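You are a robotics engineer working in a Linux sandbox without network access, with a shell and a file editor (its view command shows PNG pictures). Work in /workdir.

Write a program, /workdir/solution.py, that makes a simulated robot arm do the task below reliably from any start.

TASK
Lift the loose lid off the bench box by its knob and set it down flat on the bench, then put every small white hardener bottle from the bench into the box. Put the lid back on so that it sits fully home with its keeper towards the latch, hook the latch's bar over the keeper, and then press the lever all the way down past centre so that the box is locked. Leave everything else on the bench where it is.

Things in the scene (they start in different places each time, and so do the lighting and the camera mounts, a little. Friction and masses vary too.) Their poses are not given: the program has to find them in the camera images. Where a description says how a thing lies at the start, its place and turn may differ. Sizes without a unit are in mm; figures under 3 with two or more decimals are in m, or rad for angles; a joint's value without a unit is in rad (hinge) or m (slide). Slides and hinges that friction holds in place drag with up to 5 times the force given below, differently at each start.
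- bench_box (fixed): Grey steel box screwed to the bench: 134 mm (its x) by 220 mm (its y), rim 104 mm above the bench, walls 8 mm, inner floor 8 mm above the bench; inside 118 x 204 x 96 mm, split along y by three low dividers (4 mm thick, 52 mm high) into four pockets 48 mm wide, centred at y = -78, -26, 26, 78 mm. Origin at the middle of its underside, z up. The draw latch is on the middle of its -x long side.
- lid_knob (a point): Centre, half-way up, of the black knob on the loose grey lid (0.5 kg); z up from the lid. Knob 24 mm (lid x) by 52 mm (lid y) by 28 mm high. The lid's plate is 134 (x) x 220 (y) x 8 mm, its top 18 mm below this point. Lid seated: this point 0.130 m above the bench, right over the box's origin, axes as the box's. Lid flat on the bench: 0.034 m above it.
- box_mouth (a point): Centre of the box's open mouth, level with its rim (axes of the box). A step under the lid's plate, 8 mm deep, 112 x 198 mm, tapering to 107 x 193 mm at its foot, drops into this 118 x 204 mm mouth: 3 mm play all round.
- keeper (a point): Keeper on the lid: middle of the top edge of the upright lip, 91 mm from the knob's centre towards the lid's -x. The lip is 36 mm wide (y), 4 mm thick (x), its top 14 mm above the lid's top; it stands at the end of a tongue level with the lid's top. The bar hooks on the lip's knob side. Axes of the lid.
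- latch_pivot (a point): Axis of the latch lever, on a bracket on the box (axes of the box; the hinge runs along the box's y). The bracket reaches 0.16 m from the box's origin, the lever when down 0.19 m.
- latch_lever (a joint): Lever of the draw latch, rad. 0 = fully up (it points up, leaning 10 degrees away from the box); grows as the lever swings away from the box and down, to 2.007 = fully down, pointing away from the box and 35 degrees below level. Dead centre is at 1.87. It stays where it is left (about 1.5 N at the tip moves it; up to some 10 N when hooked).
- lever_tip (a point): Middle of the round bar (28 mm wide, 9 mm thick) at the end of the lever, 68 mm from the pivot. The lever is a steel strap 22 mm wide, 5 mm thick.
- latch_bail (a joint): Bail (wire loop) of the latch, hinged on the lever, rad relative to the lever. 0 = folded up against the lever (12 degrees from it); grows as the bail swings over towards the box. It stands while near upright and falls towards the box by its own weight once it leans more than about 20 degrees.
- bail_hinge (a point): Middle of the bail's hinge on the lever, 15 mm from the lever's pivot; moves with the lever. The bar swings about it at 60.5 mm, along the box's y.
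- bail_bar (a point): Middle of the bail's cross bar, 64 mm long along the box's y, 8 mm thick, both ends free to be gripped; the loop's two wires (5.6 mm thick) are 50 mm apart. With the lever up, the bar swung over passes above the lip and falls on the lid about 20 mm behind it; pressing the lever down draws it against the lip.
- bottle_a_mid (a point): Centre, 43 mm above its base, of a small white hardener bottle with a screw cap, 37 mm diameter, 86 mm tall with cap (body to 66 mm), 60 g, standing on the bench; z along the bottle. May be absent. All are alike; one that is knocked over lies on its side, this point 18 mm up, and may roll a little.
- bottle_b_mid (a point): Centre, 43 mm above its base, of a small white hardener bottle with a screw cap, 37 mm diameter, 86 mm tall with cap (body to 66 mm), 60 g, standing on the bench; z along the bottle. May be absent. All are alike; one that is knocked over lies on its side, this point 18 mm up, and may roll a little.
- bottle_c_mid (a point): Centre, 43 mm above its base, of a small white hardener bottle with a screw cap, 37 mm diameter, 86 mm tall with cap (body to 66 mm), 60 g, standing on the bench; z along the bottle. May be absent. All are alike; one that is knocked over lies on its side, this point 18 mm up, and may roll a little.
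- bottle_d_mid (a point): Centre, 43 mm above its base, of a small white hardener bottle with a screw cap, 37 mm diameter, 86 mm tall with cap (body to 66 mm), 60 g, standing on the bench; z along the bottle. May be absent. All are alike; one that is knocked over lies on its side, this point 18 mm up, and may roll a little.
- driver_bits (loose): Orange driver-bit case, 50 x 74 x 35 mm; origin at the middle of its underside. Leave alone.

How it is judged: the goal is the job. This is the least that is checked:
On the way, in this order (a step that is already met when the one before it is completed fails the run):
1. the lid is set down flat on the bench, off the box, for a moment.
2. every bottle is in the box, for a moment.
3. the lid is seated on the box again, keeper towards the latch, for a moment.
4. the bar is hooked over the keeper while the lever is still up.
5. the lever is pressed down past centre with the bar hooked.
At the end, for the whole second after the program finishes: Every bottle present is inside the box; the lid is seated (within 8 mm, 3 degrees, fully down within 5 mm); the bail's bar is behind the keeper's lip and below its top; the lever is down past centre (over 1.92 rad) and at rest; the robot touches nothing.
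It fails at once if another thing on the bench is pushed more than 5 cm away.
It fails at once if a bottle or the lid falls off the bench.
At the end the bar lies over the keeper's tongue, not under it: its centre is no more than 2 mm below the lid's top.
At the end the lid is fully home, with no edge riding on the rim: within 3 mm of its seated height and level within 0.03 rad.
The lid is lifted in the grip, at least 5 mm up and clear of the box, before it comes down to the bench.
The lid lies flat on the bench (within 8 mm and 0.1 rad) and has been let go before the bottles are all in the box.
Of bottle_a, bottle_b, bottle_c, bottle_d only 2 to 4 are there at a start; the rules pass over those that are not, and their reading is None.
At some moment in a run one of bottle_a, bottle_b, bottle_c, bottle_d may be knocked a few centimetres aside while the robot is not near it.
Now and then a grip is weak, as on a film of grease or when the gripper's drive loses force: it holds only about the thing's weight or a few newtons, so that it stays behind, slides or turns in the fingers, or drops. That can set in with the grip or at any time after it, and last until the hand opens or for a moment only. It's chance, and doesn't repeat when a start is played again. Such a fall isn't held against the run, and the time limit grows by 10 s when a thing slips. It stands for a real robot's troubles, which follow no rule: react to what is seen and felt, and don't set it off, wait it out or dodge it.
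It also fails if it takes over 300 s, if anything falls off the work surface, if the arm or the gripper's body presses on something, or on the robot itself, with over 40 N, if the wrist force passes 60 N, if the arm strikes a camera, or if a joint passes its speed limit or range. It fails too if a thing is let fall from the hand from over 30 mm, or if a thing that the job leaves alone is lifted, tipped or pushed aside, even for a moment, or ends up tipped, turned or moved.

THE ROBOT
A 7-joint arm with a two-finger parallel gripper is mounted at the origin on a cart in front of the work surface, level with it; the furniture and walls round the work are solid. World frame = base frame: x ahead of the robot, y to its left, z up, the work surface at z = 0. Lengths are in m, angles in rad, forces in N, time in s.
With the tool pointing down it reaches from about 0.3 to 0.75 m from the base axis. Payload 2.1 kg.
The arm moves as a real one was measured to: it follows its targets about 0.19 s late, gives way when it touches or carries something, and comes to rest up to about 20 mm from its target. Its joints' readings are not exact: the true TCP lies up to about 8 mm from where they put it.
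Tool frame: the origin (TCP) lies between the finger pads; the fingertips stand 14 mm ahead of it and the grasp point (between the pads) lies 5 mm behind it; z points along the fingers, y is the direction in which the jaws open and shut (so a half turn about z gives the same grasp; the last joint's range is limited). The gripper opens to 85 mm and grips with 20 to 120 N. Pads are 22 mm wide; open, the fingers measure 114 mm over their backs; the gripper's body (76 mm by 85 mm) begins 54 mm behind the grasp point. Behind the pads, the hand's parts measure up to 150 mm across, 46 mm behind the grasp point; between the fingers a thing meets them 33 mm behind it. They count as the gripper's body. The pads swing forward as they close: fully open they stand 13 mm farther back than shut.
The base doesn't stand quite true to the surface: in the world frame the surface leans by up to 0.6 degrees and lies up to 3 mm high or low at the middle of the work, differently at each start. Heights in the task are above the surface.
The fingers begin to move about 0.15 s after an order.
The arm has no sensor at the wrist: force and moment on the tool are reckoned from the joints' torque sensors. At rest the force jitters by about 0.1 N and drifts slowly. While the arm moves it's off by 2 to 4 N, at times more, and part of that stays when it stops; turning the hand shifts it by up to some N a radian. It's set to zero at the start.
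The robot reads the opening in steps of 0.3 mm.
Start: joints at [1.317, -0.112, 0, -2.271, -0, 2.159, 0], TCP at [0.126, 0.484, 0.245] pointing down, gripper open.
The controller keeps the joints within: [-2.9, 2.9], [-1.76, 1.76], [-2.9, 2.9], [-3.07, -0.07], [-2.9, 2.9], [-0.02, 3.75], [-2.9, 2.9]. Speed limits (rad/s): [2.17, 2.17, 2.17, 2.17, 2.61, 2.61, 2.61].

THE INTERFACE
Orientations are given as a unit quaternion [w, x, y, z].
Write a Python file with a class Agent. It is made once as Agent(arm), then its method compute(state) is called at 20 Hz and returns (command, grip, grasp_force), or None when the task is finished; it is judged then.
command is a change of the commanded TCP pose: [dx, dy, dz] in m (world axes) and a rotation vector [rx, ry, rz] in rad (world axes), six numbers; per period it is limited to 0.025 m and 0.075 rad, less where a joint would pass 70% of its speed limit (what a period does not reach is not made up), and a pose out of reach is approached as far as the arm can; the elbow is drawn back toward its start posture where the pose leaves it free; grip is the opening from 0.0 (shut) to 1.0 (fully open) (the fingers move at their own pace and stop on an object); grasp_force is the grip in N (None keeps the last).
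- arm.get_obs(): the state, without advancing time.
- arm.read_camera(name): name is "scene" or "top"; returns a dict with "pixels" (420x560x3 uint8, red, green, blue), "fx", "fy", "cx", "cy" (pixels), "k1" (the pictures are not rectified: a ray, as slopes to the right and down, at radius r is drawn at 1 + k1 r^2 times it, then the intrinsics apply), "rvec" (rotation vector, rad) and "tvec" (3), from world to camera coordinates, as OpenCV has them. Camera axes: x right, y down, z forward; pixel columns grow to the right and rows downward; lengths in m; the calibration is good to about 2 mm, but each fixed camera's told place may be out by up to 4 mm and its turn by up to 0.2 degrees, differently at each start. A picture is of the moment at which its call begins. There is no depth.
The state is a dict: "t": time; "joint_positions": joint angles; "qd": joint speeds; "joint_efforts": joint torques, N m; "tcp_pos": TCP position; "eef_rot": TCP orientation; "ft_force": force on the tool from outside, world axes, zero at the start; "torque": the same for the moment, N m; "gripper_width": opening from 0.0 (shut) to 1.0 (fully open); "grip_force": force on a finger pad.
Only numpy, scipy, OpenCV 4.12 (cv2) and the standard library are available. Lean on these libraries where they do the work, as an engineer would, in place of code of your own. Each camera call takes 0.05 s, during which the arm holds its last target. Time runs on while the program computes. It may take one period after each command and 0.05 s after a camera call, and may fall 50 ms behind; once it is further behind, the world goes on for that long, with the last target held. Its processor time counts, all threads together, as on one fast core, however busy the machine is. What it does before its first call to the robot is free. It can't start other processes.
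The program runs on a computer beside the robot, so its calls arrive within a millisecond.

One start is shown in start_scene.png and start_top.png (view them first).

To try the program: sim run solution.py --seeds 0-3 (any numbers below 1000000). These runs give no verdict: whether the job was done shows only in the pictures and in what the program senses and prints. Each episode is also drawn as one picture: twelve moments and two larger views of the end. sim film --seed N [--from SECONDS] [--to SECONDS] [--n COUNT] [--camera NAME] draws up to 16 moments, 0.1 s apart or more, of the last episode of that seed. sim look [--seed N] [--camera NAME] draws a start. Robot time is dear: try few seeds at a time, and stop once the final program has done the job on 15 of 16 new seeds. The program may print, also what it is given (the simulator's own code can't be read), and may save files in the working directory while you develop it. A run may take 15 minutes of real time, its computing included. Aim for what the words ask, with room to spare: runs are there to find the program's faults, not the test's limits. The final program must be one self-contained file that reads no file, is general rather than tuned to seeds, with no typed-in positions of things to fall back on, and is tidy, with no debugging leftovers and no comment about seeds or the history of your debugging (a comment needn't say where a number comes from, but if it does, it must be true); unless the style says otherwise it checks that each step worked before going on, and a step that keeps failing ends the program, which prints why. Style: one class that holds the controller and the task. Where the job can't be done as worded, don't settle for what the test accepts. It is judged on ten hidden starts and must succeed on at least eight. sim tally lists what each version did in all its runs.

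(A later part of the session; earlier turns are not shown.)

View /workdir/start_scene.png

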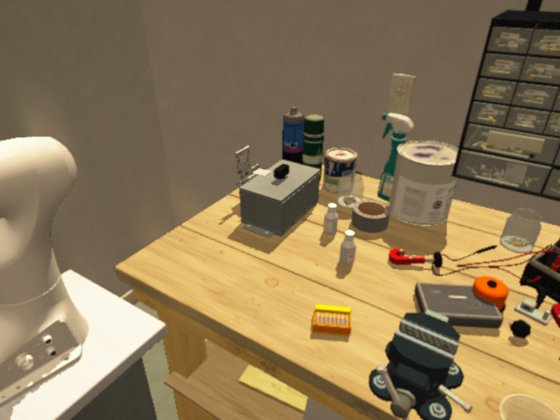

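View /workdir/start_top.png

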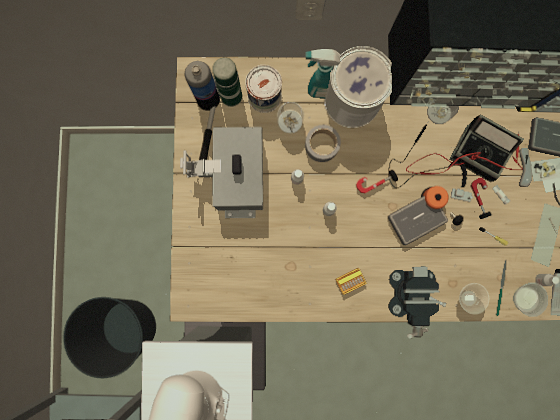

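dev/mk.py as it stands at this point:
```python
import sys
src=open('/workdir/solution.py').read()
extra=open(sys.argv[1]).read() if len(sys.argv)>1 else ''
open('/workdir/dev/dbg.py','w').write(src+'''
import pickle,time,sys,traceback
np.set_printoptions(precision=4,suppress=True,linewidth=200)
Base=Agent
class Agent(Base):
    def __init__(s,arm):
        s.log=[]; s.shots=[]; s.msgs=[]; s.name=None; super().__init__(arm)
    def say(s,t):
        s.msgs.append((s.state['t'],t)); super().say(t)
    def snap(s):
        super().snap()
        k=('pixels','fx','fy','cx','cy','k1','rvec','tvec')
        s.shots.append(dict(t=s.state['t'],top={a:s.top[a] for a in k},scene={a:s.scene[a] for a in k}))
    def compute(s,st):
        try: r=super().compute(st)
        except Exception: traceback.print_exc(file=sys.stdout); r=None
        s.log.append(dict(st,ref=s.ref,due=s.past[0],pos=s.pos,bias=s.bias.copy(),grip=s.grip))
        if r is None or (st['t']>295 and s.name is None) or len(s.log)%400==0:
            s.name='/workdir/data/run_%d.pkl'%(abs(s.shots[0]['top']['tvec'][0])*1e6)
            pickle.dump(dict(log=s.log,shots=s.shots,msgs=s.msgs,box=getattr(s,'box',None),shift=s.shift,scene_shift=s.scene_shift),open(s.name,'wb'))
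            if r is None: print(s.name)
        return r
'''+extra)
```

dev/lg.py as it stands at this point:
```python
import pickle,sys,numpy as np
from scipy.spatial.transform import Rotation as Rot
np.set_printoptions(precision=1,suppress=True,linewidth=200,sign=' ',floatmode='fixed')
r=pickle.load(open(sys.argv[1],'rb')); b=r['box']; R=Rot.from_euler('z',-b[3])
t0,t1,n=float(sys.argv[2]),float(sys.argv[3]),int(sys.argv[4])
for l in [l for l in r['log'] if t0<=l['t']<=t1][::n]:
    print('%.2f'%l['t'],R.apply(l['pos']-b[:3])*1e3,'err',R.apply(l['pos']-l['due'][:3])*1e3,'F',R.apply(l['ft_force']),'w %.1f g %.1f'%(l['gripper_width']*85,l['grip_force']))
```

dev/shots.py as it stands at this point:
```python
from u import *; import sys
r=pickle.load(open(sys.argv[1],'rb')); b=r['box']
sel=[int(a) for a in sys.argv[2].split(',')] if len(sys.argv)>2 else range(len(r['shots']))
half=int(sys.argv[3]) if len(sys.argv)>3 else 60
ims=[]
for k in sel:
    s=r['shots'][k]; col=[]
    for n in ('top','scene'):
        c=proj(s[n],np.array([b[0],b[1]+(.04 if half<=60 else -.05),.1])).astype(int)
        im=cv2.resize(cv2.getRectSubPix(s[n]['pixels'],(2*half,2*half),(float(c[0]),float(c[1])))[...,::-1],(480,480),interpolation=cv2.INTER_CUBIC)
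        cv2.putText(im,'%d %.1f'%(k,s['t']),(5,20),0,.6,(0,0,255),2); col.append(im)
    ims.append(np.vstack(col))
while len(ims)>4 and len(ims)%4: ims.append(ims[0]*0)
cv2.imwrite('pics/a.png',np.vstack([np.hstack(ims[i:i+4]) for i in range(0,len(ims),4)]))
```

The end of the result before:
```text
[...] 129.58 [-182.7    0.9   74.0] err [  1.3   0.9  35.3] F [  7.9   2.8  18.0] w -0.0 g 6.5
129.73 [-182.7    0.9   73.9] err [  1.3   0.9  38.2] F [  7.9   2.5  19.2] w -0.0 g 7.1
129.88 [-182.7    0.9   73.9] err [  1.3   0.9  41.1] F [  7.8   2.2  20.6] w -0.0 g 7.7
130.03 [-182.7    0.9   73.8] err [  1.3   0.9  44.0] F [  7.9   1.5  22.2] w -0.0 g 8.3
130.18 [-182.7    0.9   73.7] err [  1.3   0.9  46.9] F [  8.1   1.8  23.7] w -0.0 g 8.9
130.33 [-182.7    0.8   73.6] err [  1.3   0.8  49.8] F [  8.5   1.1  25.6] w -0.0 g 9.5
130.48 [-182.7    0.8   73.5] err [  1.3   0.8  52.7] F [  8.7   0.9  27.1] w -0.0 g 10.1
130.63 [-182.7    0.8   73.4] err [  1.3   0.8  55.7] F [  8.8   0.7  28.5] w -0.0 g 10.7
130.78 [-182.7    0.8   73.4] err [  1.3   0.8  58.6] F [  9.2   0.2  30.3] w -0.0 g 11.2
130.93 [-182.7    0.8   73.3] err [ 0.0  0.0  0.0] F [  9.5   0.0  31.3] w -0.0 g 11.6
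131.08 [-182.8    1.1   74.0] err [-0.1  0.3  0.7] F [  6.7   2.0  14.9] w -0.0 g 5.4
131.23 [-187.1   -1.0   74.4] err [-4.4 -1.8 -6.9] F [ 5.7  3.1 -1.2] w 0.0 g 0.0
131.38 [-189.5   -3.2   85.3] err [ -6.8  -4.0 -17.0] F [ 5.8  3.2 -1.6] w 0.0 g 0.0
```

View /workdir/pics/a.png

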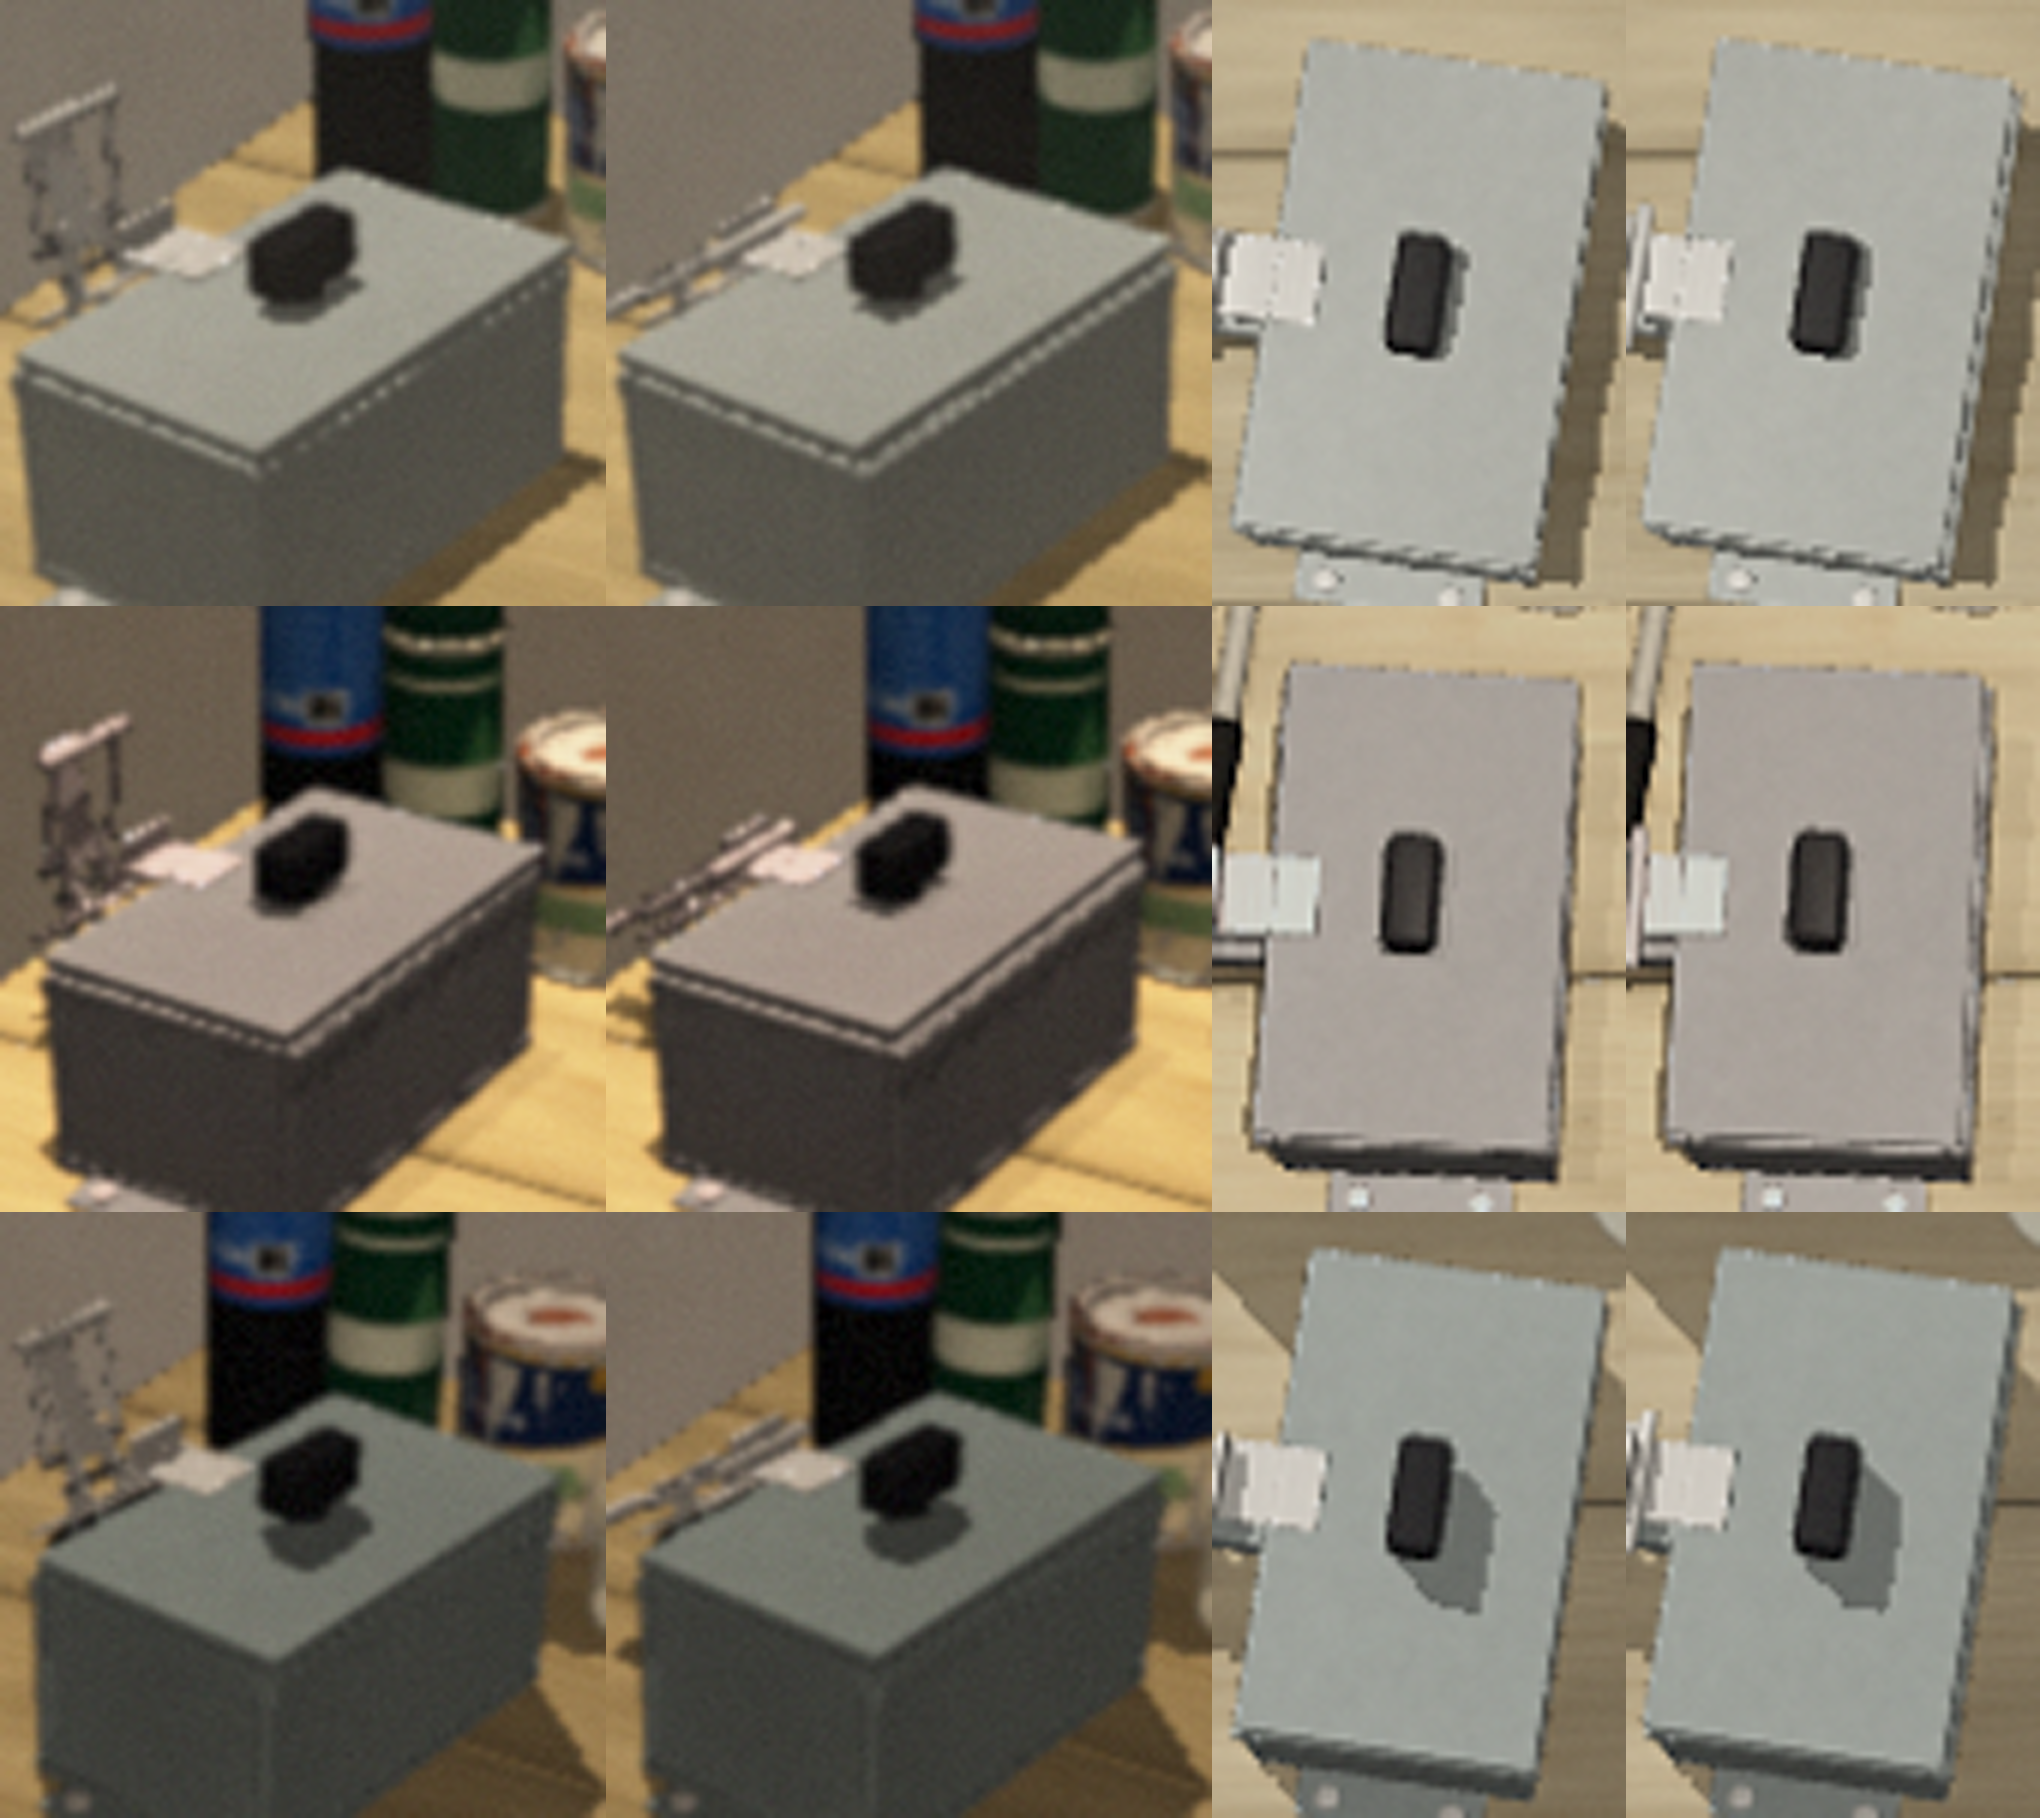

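```bash
cd /workdir; cat > dev/meas.py <<'E'
Dbg=Agent
class Agent(Dbg):
    def corners(s):
        out=[]; s.grip=0
        for x,y in ((.045,.08),(-.045,.08),(-.045,-.08),(.045,-.08)):
            p=s.on_box(x,y,.112+.014)
            if not out: yield from s.travel(np.r_[p+.012*UP,s.box_yaw(),0,0])
            else: yield from s.move(p+.012*UP)
            yield from s.wait(.4)
            yield from s.feel(p,.01,force=9,until=lambda:s.state['grip_force']>.3)
            out.append((s.pos[2]-p[2])*1e3); yield from s.move(p+.012*UP)
        s.say('CORNERS %s'%np.round(out,1))
    def lock_lever(s):
        yield from super().lock_lever()
        if s.state['t']<275: yield from s.corners(); yield from s.rise()
E
cat > dev/scen.py <<'E'
Dbg2=Agent
class Agent(Dbg2):
    plan={222274:['bench'],231893:['lidlean'],227075:['divider'],235408:['lidbox','rim']}
    todo=None; until=0; what=None
    def carry_lid(s,g):
        s.what='lid'; yield from super().carry_lid(g); s.what=None
    def stow(s,b,p,o):
        s.what='bottle'
        if s.todo and s.todo[0]=='divider': p=0.003
        yield from super().stow(b,p,o); s.what=None
    def compute(s,st):
        r=super().compute(st)
        if r is None: return r
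        if s.todo is None: s.todo=list(s.plan.get(int(abs(s.shots[0]['top']['tvec'][0])*1e6),[]))
        q=s.in_box_frame(s.pos)
        if s.todo and s.grip==0 and s.width>.015 and q[2]>.15:
            k=s.todo[0]
            if (s.what=='bottle' and ((k=='bench' and q[2]>.2) or (k=='divider' and q[0]<.01) or (k=='rim' and q[0]<.125))) or (s.what=='lid' and ((k=='lidlean' and q[1]<-.075) or (k=='lidbox' and q[1]<-.015))):
                s.say('FORCED DROP '+k); s.todo.pop(0); s.until=st['t']+.3
        if st['t']<s.until: return r[0],.4,r[2]
        return r
E
cat dev/meas.py dev/scen.py > dev/x.py; python3 dev/mk.py dev/x.py; time sim run dev/dbg.py --seeds 0,1,5,11
```

```text
seed 0: ran (262.97 s, 3.82 s of it while the program computed)
  peaks (forces smoothed over 0.04 s; joint_speed as a share of its limit): {'wrist_N': 27.92, 'joint_speed': 0.7}
  printed:
      0.0 s  box at [ 0.561 -0.164], 4 bottles
     20.3 s  the lid is on the bench
     38.5 s  bottles: 0 in the box, 4 standing, 0 fallen
     47.4 s  the grip does not hold
     51.7 s  bottles: 0 in the box, 4 standing, 0 fallen
     60.8 s  the grip does not hold
     61.0 s  the hand is empty
     65.2 s  bottles: 0 in the box, 4 standing, 0 fallen
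     71.9 s  FORCED DROP bench
     73.3 s  the hand is empty
     76.8 s  bottles: 0 in the box, 3 standing, 1 fallen
     96.8 s  bottles: 1 in the box, 2 standing, 1 fallen
    116.1 s  bottles: 2 in the box, 1 standing, 1 fallen
    136.6 s  bottles: 3 in the box, 0 standing, 1 fallen
    167.0 s  bottles: 3 in the box, 1 standing, 0 fallen
    189.0 s  bottles: 4 in the box, 0 standing, 0 fallen
    219.3 s  knob height off by 1.8 mm
    219.3 s  the lid is seated
    230.2 s  bar 34.8 0.07
    230.2 s  the bar is over the keeper
    244.4 s  lever stop off by 0.1 mm
    247.8 s  bar 31.1 0.04
    260.6 s  CORNERS [0.4 0.2 0.2 0.2]
    261.5 s  done: the box is locked
    /workdir/data/run_222274.pkl
seed 1: ran (164.08 s, 1.93 s of it while the program computed)
  peaks (forces smoothed over 0.04 s; joint_speed as a share of its limit): {'wrist_N': 26.54, 'joint_speed': 0.7}
  printed:
      0.0 s  box at [ 0.604 -0.1  ], 2 bottles
     10.9 s  FORCED DROP lidlean
     12.7 s  the hand is empty
     16.3 s  the lid is not at its place on the bench
     38.1 s  the lid is on the bench
     56.2 s  bottles: 0 in the box, 2 standing, 0 fallen
     74.9 s  bottles: 1 in the box, 1 standing, 0 fallen
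     94.3 s  bottles: 2 in the box, 0 standing, 0 fallen
    122.9 s  knob height off by 1.5 mm
    122.9 s  the lid is seated
    133.2 s  bar 115.4 0.10
    133.2 s  the bar is over the keeper
    146.2 s  lever stop off by 0.2 mm
    149.2 s  bar 76.6 0.02
    161.8 s  CORNERS [-0.1 -1.   0.2  0.6]
    162.7 s  done: the box is locked
    /workdir/data/run_231893.pkl
seed 5: ran (146.36 s, 1.36 s of it while the program computed)
  peaks (forces smoothed over 0.04 s; joint_speed as a share of its limit): {'wrist_N': 27.6, 'joint_speed': 0.62}
  printed:
      0.0 s  box at [ 0.655 -0.126], 2 bottles
     19.4 s  the lid is on the bench
     37.7 s  bottles: 0 in the box, 2 standing, 0 fallen
     49.8 s  FORCED DROP divider
     51.5 s  the hand is empty
     54.9 s  bottles: 1 in the box, 1 standing, 0 fallen
     75.2 s  bottles: 2 in the box, 0 standing, 0 fallen
    103.0 s  knob height off by 2.1 mm
    103.0 s  the lid is seated
    113.8 s  bar 49.4 0.20
    113.8 s  the bar is over the keeper
    128.1 s  lever stop off by 1.5 mm
    131.3 s  bar 71.4 0.08
    144.2 s  CORNERS [ 0.4  0.5  0.4 -0. ]
    145.1 s  done: the box is locked
    /workdir/data/run_227075.pkl
seed 11: ran (265.76 s, 6.06 s of it while the program computed)
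  peaks (forces smoothed over 0.04 s; joint_speed as a share of its limit): {'wrist_N': 28.39, 'joint_speed': 0.61}
  printed:
      0.0 s  box at [ 0.611 -0.183], 4 bottles
     10.7 s  FORCED DROP lidbox
     12.4 s  the hand is empty
     15.9 s  the lid is not at its place on the bench
     35.8 s  the lid is on the bench
     54.4 s  bottles: 0 in the box, 4 standing, 0 fallen
     64.6 s  FORCED DROP rim
     66.7 s  the hand is empty
     70.1 s  bottles: 0 in the box, 3 standing, 1 fallen
     87.0 s  bottles: 0 in the box, 3 standing, 1 fallen
    106.5 s  bottles: 1 in the box, 2 standing, 1 fallen
    123.6 s  bottles: 2 in the box, 1 standing, 1 fallen
    142.9 s  bottles: 3 in the box, 0 standing, 1 fallen
    173.2 s  bottles: 3 in the box, 1 standing, 0 fallen
    193.3 s  bottles: 4 in the box, 0 standing, 0 fallen
    222.3 s  knob height off by 1.4 mm
    222.3 s  the lid is seated
    232.9 s  bar 51.9 0.11
    232.9 s  the bar is over the keeper
    247.4 s  lever stop off by -1.7 mm
    250.7 s  bar 45.1 0.31
    263.5 s  CORNERS [ 0.8 -0.1 -1.  -0.4]
    264.4 s  done: the box is locked
    /workdir/data/run_235408.pkl
seed 0 drawn, picture: /workdir/pics/film_22_0.png
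seed 1 drawn, picture: /workdir/pics/film_22_1.png
seed 5 drawn, picture: /workdir/pics/film_22_5.png
seed 11 drawn, picture: /workdir/pics/film_22_11.png
4 run

real	7m3.662s
user	0m0.053s
sys	0m0.001s
```

```bash
cd /workdir; python3 dev/lg.py data/run_222274.pkl 43.6 48.4 2; echo; python3 dev/lg.py data/run_222274.pkl 59.6 61.4 1; python3 dev/shots.py data/run_235408.pkl 1,4,5,8,9 100; cp pics/a.png pics/b.png;  python3 dev/shots.py data/run_231893.pkl 1 100; cp pics/a.png pics/c.png; python3 dev/shots.py data/run_227075.pkl 3 100;  cp pics/a.png pics/d.png; python3 dev/shots.py data/run_222274.pkl 5,9 100; python3 -c "
import cv2,numpy as np
cv2.imwrite('pics/a.png',np.hstack([cv2.imread('pics/%s.png'%n) for n in 'cda']))"; sim film --seed 0 --from 141 --to 165 --n 16
```

View /workdir/pics/a.png

View /workdir/pics/b.png

```text
43.62 [ 116.4   68.4   81.0] err [-0.2 -0.4 -2.0] F [12.1 -1.0 -0.5] w 45.1 g 0.0
43.72 [ 116.6   68.9   81.6] err [ 0.0  0.2 -1.4] F [11.9 -2.2 -0.5] w 45.1 g 0.0
43.82 [ 116.8   69.3   81.9] err [ 0.2  0.5 -1.1] F [11.6 -1.1 -0.6] w 45.1 g 0.0
43.92 [ 116.9   69.4   82.1] err [ 0.3  0.7 -0.9] F [11.9 -0.9 -1.0] w 45.1 g 0.0
44.02 [ 117.0   69.5   82.1] err [ 0.3  0.8 -0.9] F [12.7 -1.0 -0.7] w 39.2 g 0.0
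44.12 [ 117.0   69.5   82.1] err [ 0.3  0.8 -0.9] F [12.7 -0.8 -1.0] w 24.4 g 0.0
44.22 [ 117.1   69.7   82.3] err [ 0.5  1.0 -0.7] F [12.2 -1.0 -1.9] w 21.1 g 21.4
44.32 [ 117.1   69.7   82.3] err [ 0.5  1.0 -0.7] F [12.2 -1.3 -1.9] w 21.1 g 21.4
44.42 [ 117.0   69.7   82.3] err [ 0.4  1.0 -0.7] F [12.4 -1.7 -1.9] w 21.1 g 21.4
44.52 [ 117.0   69.7   82.3] err [ 0.4  1.0 -0.7] F [12.1 -1.2 -1.4] w 34.3 g 0.0
44.62 [ 117.1   69.7   82.3] err [ 0.5  1.0 -0.7] F [12.3 -1.4 -1.1] w 44.8 g 0.0
44.72 [ 117.1   69.7   82.3] err [ 0.5  1.0 -0.7] F [12.1 -1.5 -1.3] w 45.1 g 0.0
44.82 [ 117.1   69.7   82.2] err [ 0.5  0.9 -0.8] F [12.5 -1.4 -1.0] w 45.1 g 0.0
44.92 [ 117.1   69.6   82.2] err [ 0.5  0.9 -0.8] F [12.1 -1.5 -1.5] w 45.1 g 0.0
45.02 [ 116.9   69.7   82.2] err [ 0.3  1.0 -0.8] F [12.7 -0.7 -0.6] w 45.1 g 0.0
45.12 [ 116.2   69.9   82.1] err [-0.4  1.1 -0.9] F [13.9 -0.1 -1.7] w 45.1 g 0.0
45.22 [ 115.7   69.9   82.0] err [-0.9  1.2 -1.0] F [12.4  0.1 -0.5] w 45.1 g 0.0
45.32 [ 116.0   69.8   81.9] err [-0.7  1.1 -1.1] F [10.2  0.3 -0.2] w 45.1 g 0.0
45.42 [ 116.7   69.6   82.0] err [ 0.1  0.9 -1.0] F [12.3  1.2 -2.0] w 45.1 g 0.0
45.52 [ 117.4   69.5   82.1] err [ 0.7  0.8 -0.9] F [10.6  3.3 -1.6] w 45.1 g 0.0
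45.62 [ 117.6   69.6   82.5] err [ 1.0  0.9 -0.5] F [11.1  3.0 -0.9] w 45.1 g 0.0
45.72 [ 117.4   69.9   82.9] err [ 0.8  1.2 -0.1] F [ 9.3  3.0  0.4] w 45.1 g 0.0
45.82 [ 117.0   70.3   83.5] err [ 0.4  1.6  0.5] F [ 8.8  2.2 -1.2] w 45.1 g 0.0
45.92 [ 116.7   70.7   84.1] err [ 0.1  2.0  1.1] F [ 7.2  4.9 -1.6] w 45.1 g 0.0
46.02 [ 116.7   71.1   84.8] err [ 0.0  2.4  1.8] F [ 7.9  4.1 -0.9] w 45.1 g 0.0
46.12 [ 116.9   71.3   85.4] err [ 0.3  2.6  2.4] F [ 8.0  4.2 -0.0] w 45.1 g 0.0
46.22 [ 117.3   71.5   86.0] err [ 0.7  2.8  3.0] F [ 7.4  5.2 -1.1] w 45.1 g 0.0
46.32 [ 117.5   71.4   86.3] err [ 0.9  2.7  3.3] F [ 6.8  4.7 -0.2] w 45.1 g 0.0
46.42 [ 117.4   70.8   86.2] err [ 0.8  2.1  3.2] F [ 6.3  3.5 -2.6] w 45.1 g 0.0
46.52 [ 117.0   70.1   85.7] err [ 0.4  1.4  2.7] F [ 6.1  4.8 -0.7] w 45.1 g 0.0
46.62 [ 116.8   69.6   84.9] err [ 0.2  0.9  1.9] F [ 6.0  6.4  0.7] w 45.1 g 0.0
46.72 [ 116.7   69.3   84.0] err [ 0.1  0.5  1.0] F [ 6.1  5.6 -0.6] w 45.1 g 0.0
46.82 [ 116.6   69.1   83.4] err [-0.0  0.3  0.4] F [ 5.3  6.6 -0.2] w 45.1 g 0.0
46.92 [ 116.5   68.9   83.1] err [-0.1  0.2  0.1] F [ 5.3  6.3 -0.0] w 45.1 g 0.0
47.02 [ 116.7   68.8   83.0] err [ 0.1  0.1  0.0] F [ 4.9  6.1 -0.6] w 39.2 g 0.0
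47.12 [ 117.2   68.5   82.7] err [ 0.6 -0.2 -0.3] F [ 4.4  6.1 -0.5] w 24.4 g 0.0
47.22 [ 117.4   68.6   82.7] err [ 0.8 -0.2 -0.3] F [ 3.5  4.9  2.0] w 20.4 g 39.2
47.32 [ 117.2   68.7   82.7] err [ 0.6  0.0 -0.3] F [ 4.0  4.5  4.4] w 20.4 g 39.5
47.42 [ 117.1   68.8   82.6] err [ 0.5  0.1 -0.4] F [ 4.4  5.0  0.9] w 21.4 g 10.8
47.52 [ 117.3   68.7   82.6] err [ 0.7 -0.0 -4.0] F [ 5.4  5.6 -0.7] w 21.7 g 7.5
47.62 [ 117.5   68.4   82.7] err [ 0.9 -0.3 -8.2] F [ 5.5  5.4 -0.9] w 21.7 g 7.5
47.72 [ 117.6   68.2   82.9] err [ 1.0 -0.5 -8.0] F [ 5.8  4.8 -0.8] w 21.7 g 7.4
47.82 [ 117.5   68.1   83.3] err [ 0.9 -0.6 -7.5] F [ 6.1  5.2 -1.4] w 21.7 g 7.2
47.92 [ 117.3   68.1   83.8] err [ 0.7 -0.6 -7.0] F [ 5.4  5.9 -0.9] w 21.7 g 7.1
48.02 [ 117.2   68.4   84.4] err [ 0.6 -0.4 -6.5] F [ 5.3  6.8 -0.6] w 34.9 g 0.0
48.12 [ 117.2   68.5   85.0] err [ 0.6 -0.2 -5.9] F [ 5.9  5.1 -1.1] w 44.8 g 0.0
48.22 [ 117.2   68.5   85.4] err [ 0.6 -0.2 -5.5] F [ 6.1  5.0 -0.7] w 45.1 g 0.0
48.32 [ 117.3   68.5   85.5] err [ 0.7 -0.2 -5.4] F [ 6.7  4.6 -0.8] w 45.1 g 0.0

59.62 [ 116.5   71.0   86.2] err [ 0.8  2.9  3.2] F [ 7.1  6.3 -0.8] w 45.1 g 0.0
59.67 [ 116.5   71.0   86.4] err [ 0.9  2.9  3.4] F [ 6.5  4.5 -1.1] w 45.1 g 0.0
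59.72 [ 116.6   70.7   86.5] err [ 0.9  2.7  3.5] F [ 6.2  4.8 -1.6] w 45.1 g 0.0
59.77 [ 116.5   70.4   86.4] err [ 0.8  2.3  3.4] F [ 7.0  5.0 -1.3] w 45.1 g 0.0
59.82 [ 116.4   70.0   86.1] err [ 0.7  1.9  3.1] F [ 5.2  5.1 -0.6] w 45.1 g 0.0
59.87 [ 116.2   69.7   85.7] err [ 0.5  1.6  2.7] F [ 6.3  6.4  0.3] w 45.1 g 0.0
59.92 [ 116.0   69.3   85.2] err [ 0.3  1.3  2.2] F [ 5.9  6.0 -0.7] w 45.1 g 0.0
59.97 [ 115.9   69.1   84.7] err [ 0.2  1.0  1.7] F [ 6.3  6.7 -1.5] w 45.1 g 0.0
60.02 [ 115.8   68.9   84.3] err [ 0.1  0.8  1.3] F [ 6.3  6.9 -1.8] w 45.1 g 0.0
60.07 [ 115.7   68.7   83.8] err [ 0.0  0.6  0.8] F [ 5.9  6.5 -1.9] w 45.1 g 0.0
60.12 [ 115.7   68.6   83.5] err [-0.0  0.5  0.5] F [ 5.4  6.7 -1.9] w 45.1 g 0.0
60.17 [ 115.6   68.5   83.2] err [-0.1  0.4  0.2] F [ 5.7  6.6 -2.0] w 45.1 g 0.0
60.22 [ 115.6   68.4   83.1] err [-0.1  0.3  0.1] F [ 5.1  4.8 -0.5] w 45.1 g 0.0
60.27 [ 115.6   68.3   83.1] err [-0.1  0.2  0.1] F [ 5.1  5.3 -0.4] w 45.1 g 0.0
60.32 [ 115.6   68.3   83.0] err [-0.1  0.2  0.0] F [ 4.9  4.9 -0.6] w 45.1 g 0.0
60.37 [ 115.6   68.3   83.0] err [-0.1  0.2  0.0] F [ 4.5  4.9 -1.1] w 39.2 g 0.0
60.42 [ 115.8   68.2   82.9] err [ 0.1  0.1 -0.1] F [ 5.1  4.6 -1.2] w 31.6 g 0.0
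60.47 [ 116.1   68.1   82.8] err [ 0.4 -0.0 -0.2] F [ 5.1  5.2 -1.3] w 24.4 g 0.0
60.52 [ 116.4   67.9   82.6] err [ 0.7 -0.2 -0.4] F [ 5.8  5.8 -1.7] w 16.8 g 0.0
60.57 [ 116.6   67.8   82.5] err [ 0.9 -0.3 -0.5] F [ 6.0  5.7 -1.2] w 9.2 g 0.0
60.62 [ 116.9   67.6   82.3] err [ 1.2 -0.5 -0.7] F [ 6.5  6.0 -0.8] w 2.0 g 0.0
60.67 [ 117.1   67.5   82.2] err [ 1.4 -0.6 -0.8] F [ 6.5  5.4 -0.3] w 0.0 g 0.0
60.72 [ 117.2   67.4   82.0] err [ 1.5 -0.7 -1.0] F [ 6.6  5.5 -0.2] w 0.0 g 0.0
60.77 [ 117.2   67.3   81.9] err [ 1.5 -0.8 -1.1] F [ 6.8  5.5 -0.1] w 0.0 g 0.0
60.82 [ 117.2   67.2   81.7] err [ 1.5 -0.8 -1.3] F [ 6.7  6.1 -1.0] w 0.0 g 0.0
60.87 [ 117.1   67.2   81.6] err [ 1.4 -0.9 -1.4] F [ 7.1  6.5 -0.6] w 0.0 g 0.0
60.92 [ 116.9   67.2   81.4] err [ 1.2 -0.9 -1.6] F [ 7.0  6.2 -0.2] w 0.0 g 0.0
60.97 [ 116.6   67.2   81.3] err [ 0.9 -0.9 -1.7] F [ 6.8  7.0  0.6] w 0.0 g 0.0
61.02 [ 116.3   67.2   81.2] err [ 0.6 -0.9 -1.8] F [ 7.1  7.6  0.1] w 0.0 g 0.0
61.07 [ 116.1   67.2   81.1] err [ 0.4 -0.9 -1.9] F [ 6.8  6.9 -0.4] w 0.0 g 0.0
61.12 [ 116.0   67.2   81.0] err [ 0.3 -0.9 -2.0] F [ 6.9  6.8 -0.5] w 0.0 g 0.0
61.17 [ 115.9   67.1   80.9] err [ 0.2 -1.0 -2.1] F [ 7.1  6.6 -0.1] w 0.0 g 0.0
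61.22 [ 115.9   67.1   80.8] err [ 0.2 -1.0 -2.2] F [ 6.8  6.7 -0.4] w 0.0 g 0.0
61.27 [ 115.9   67.0   80.7] err [ 0.2 -1.1 -2.3] F [ 6.6  6.7 -0.6] w 0.0 g 0.0
61.32 [ 115.9   67.0   80.6] err [ 0.2 -1.1 -2.4] F [ 6.5  6.9  0.1] w 5.9 g 0.0
61.37 [ 115.9   66.9   80.5] err [ 0.2 -1.1 -2.5] F [ 6.3  6.8  0.2] w 13.2 g 0.0
picture: /workdir/pics/part_0_0.png
```

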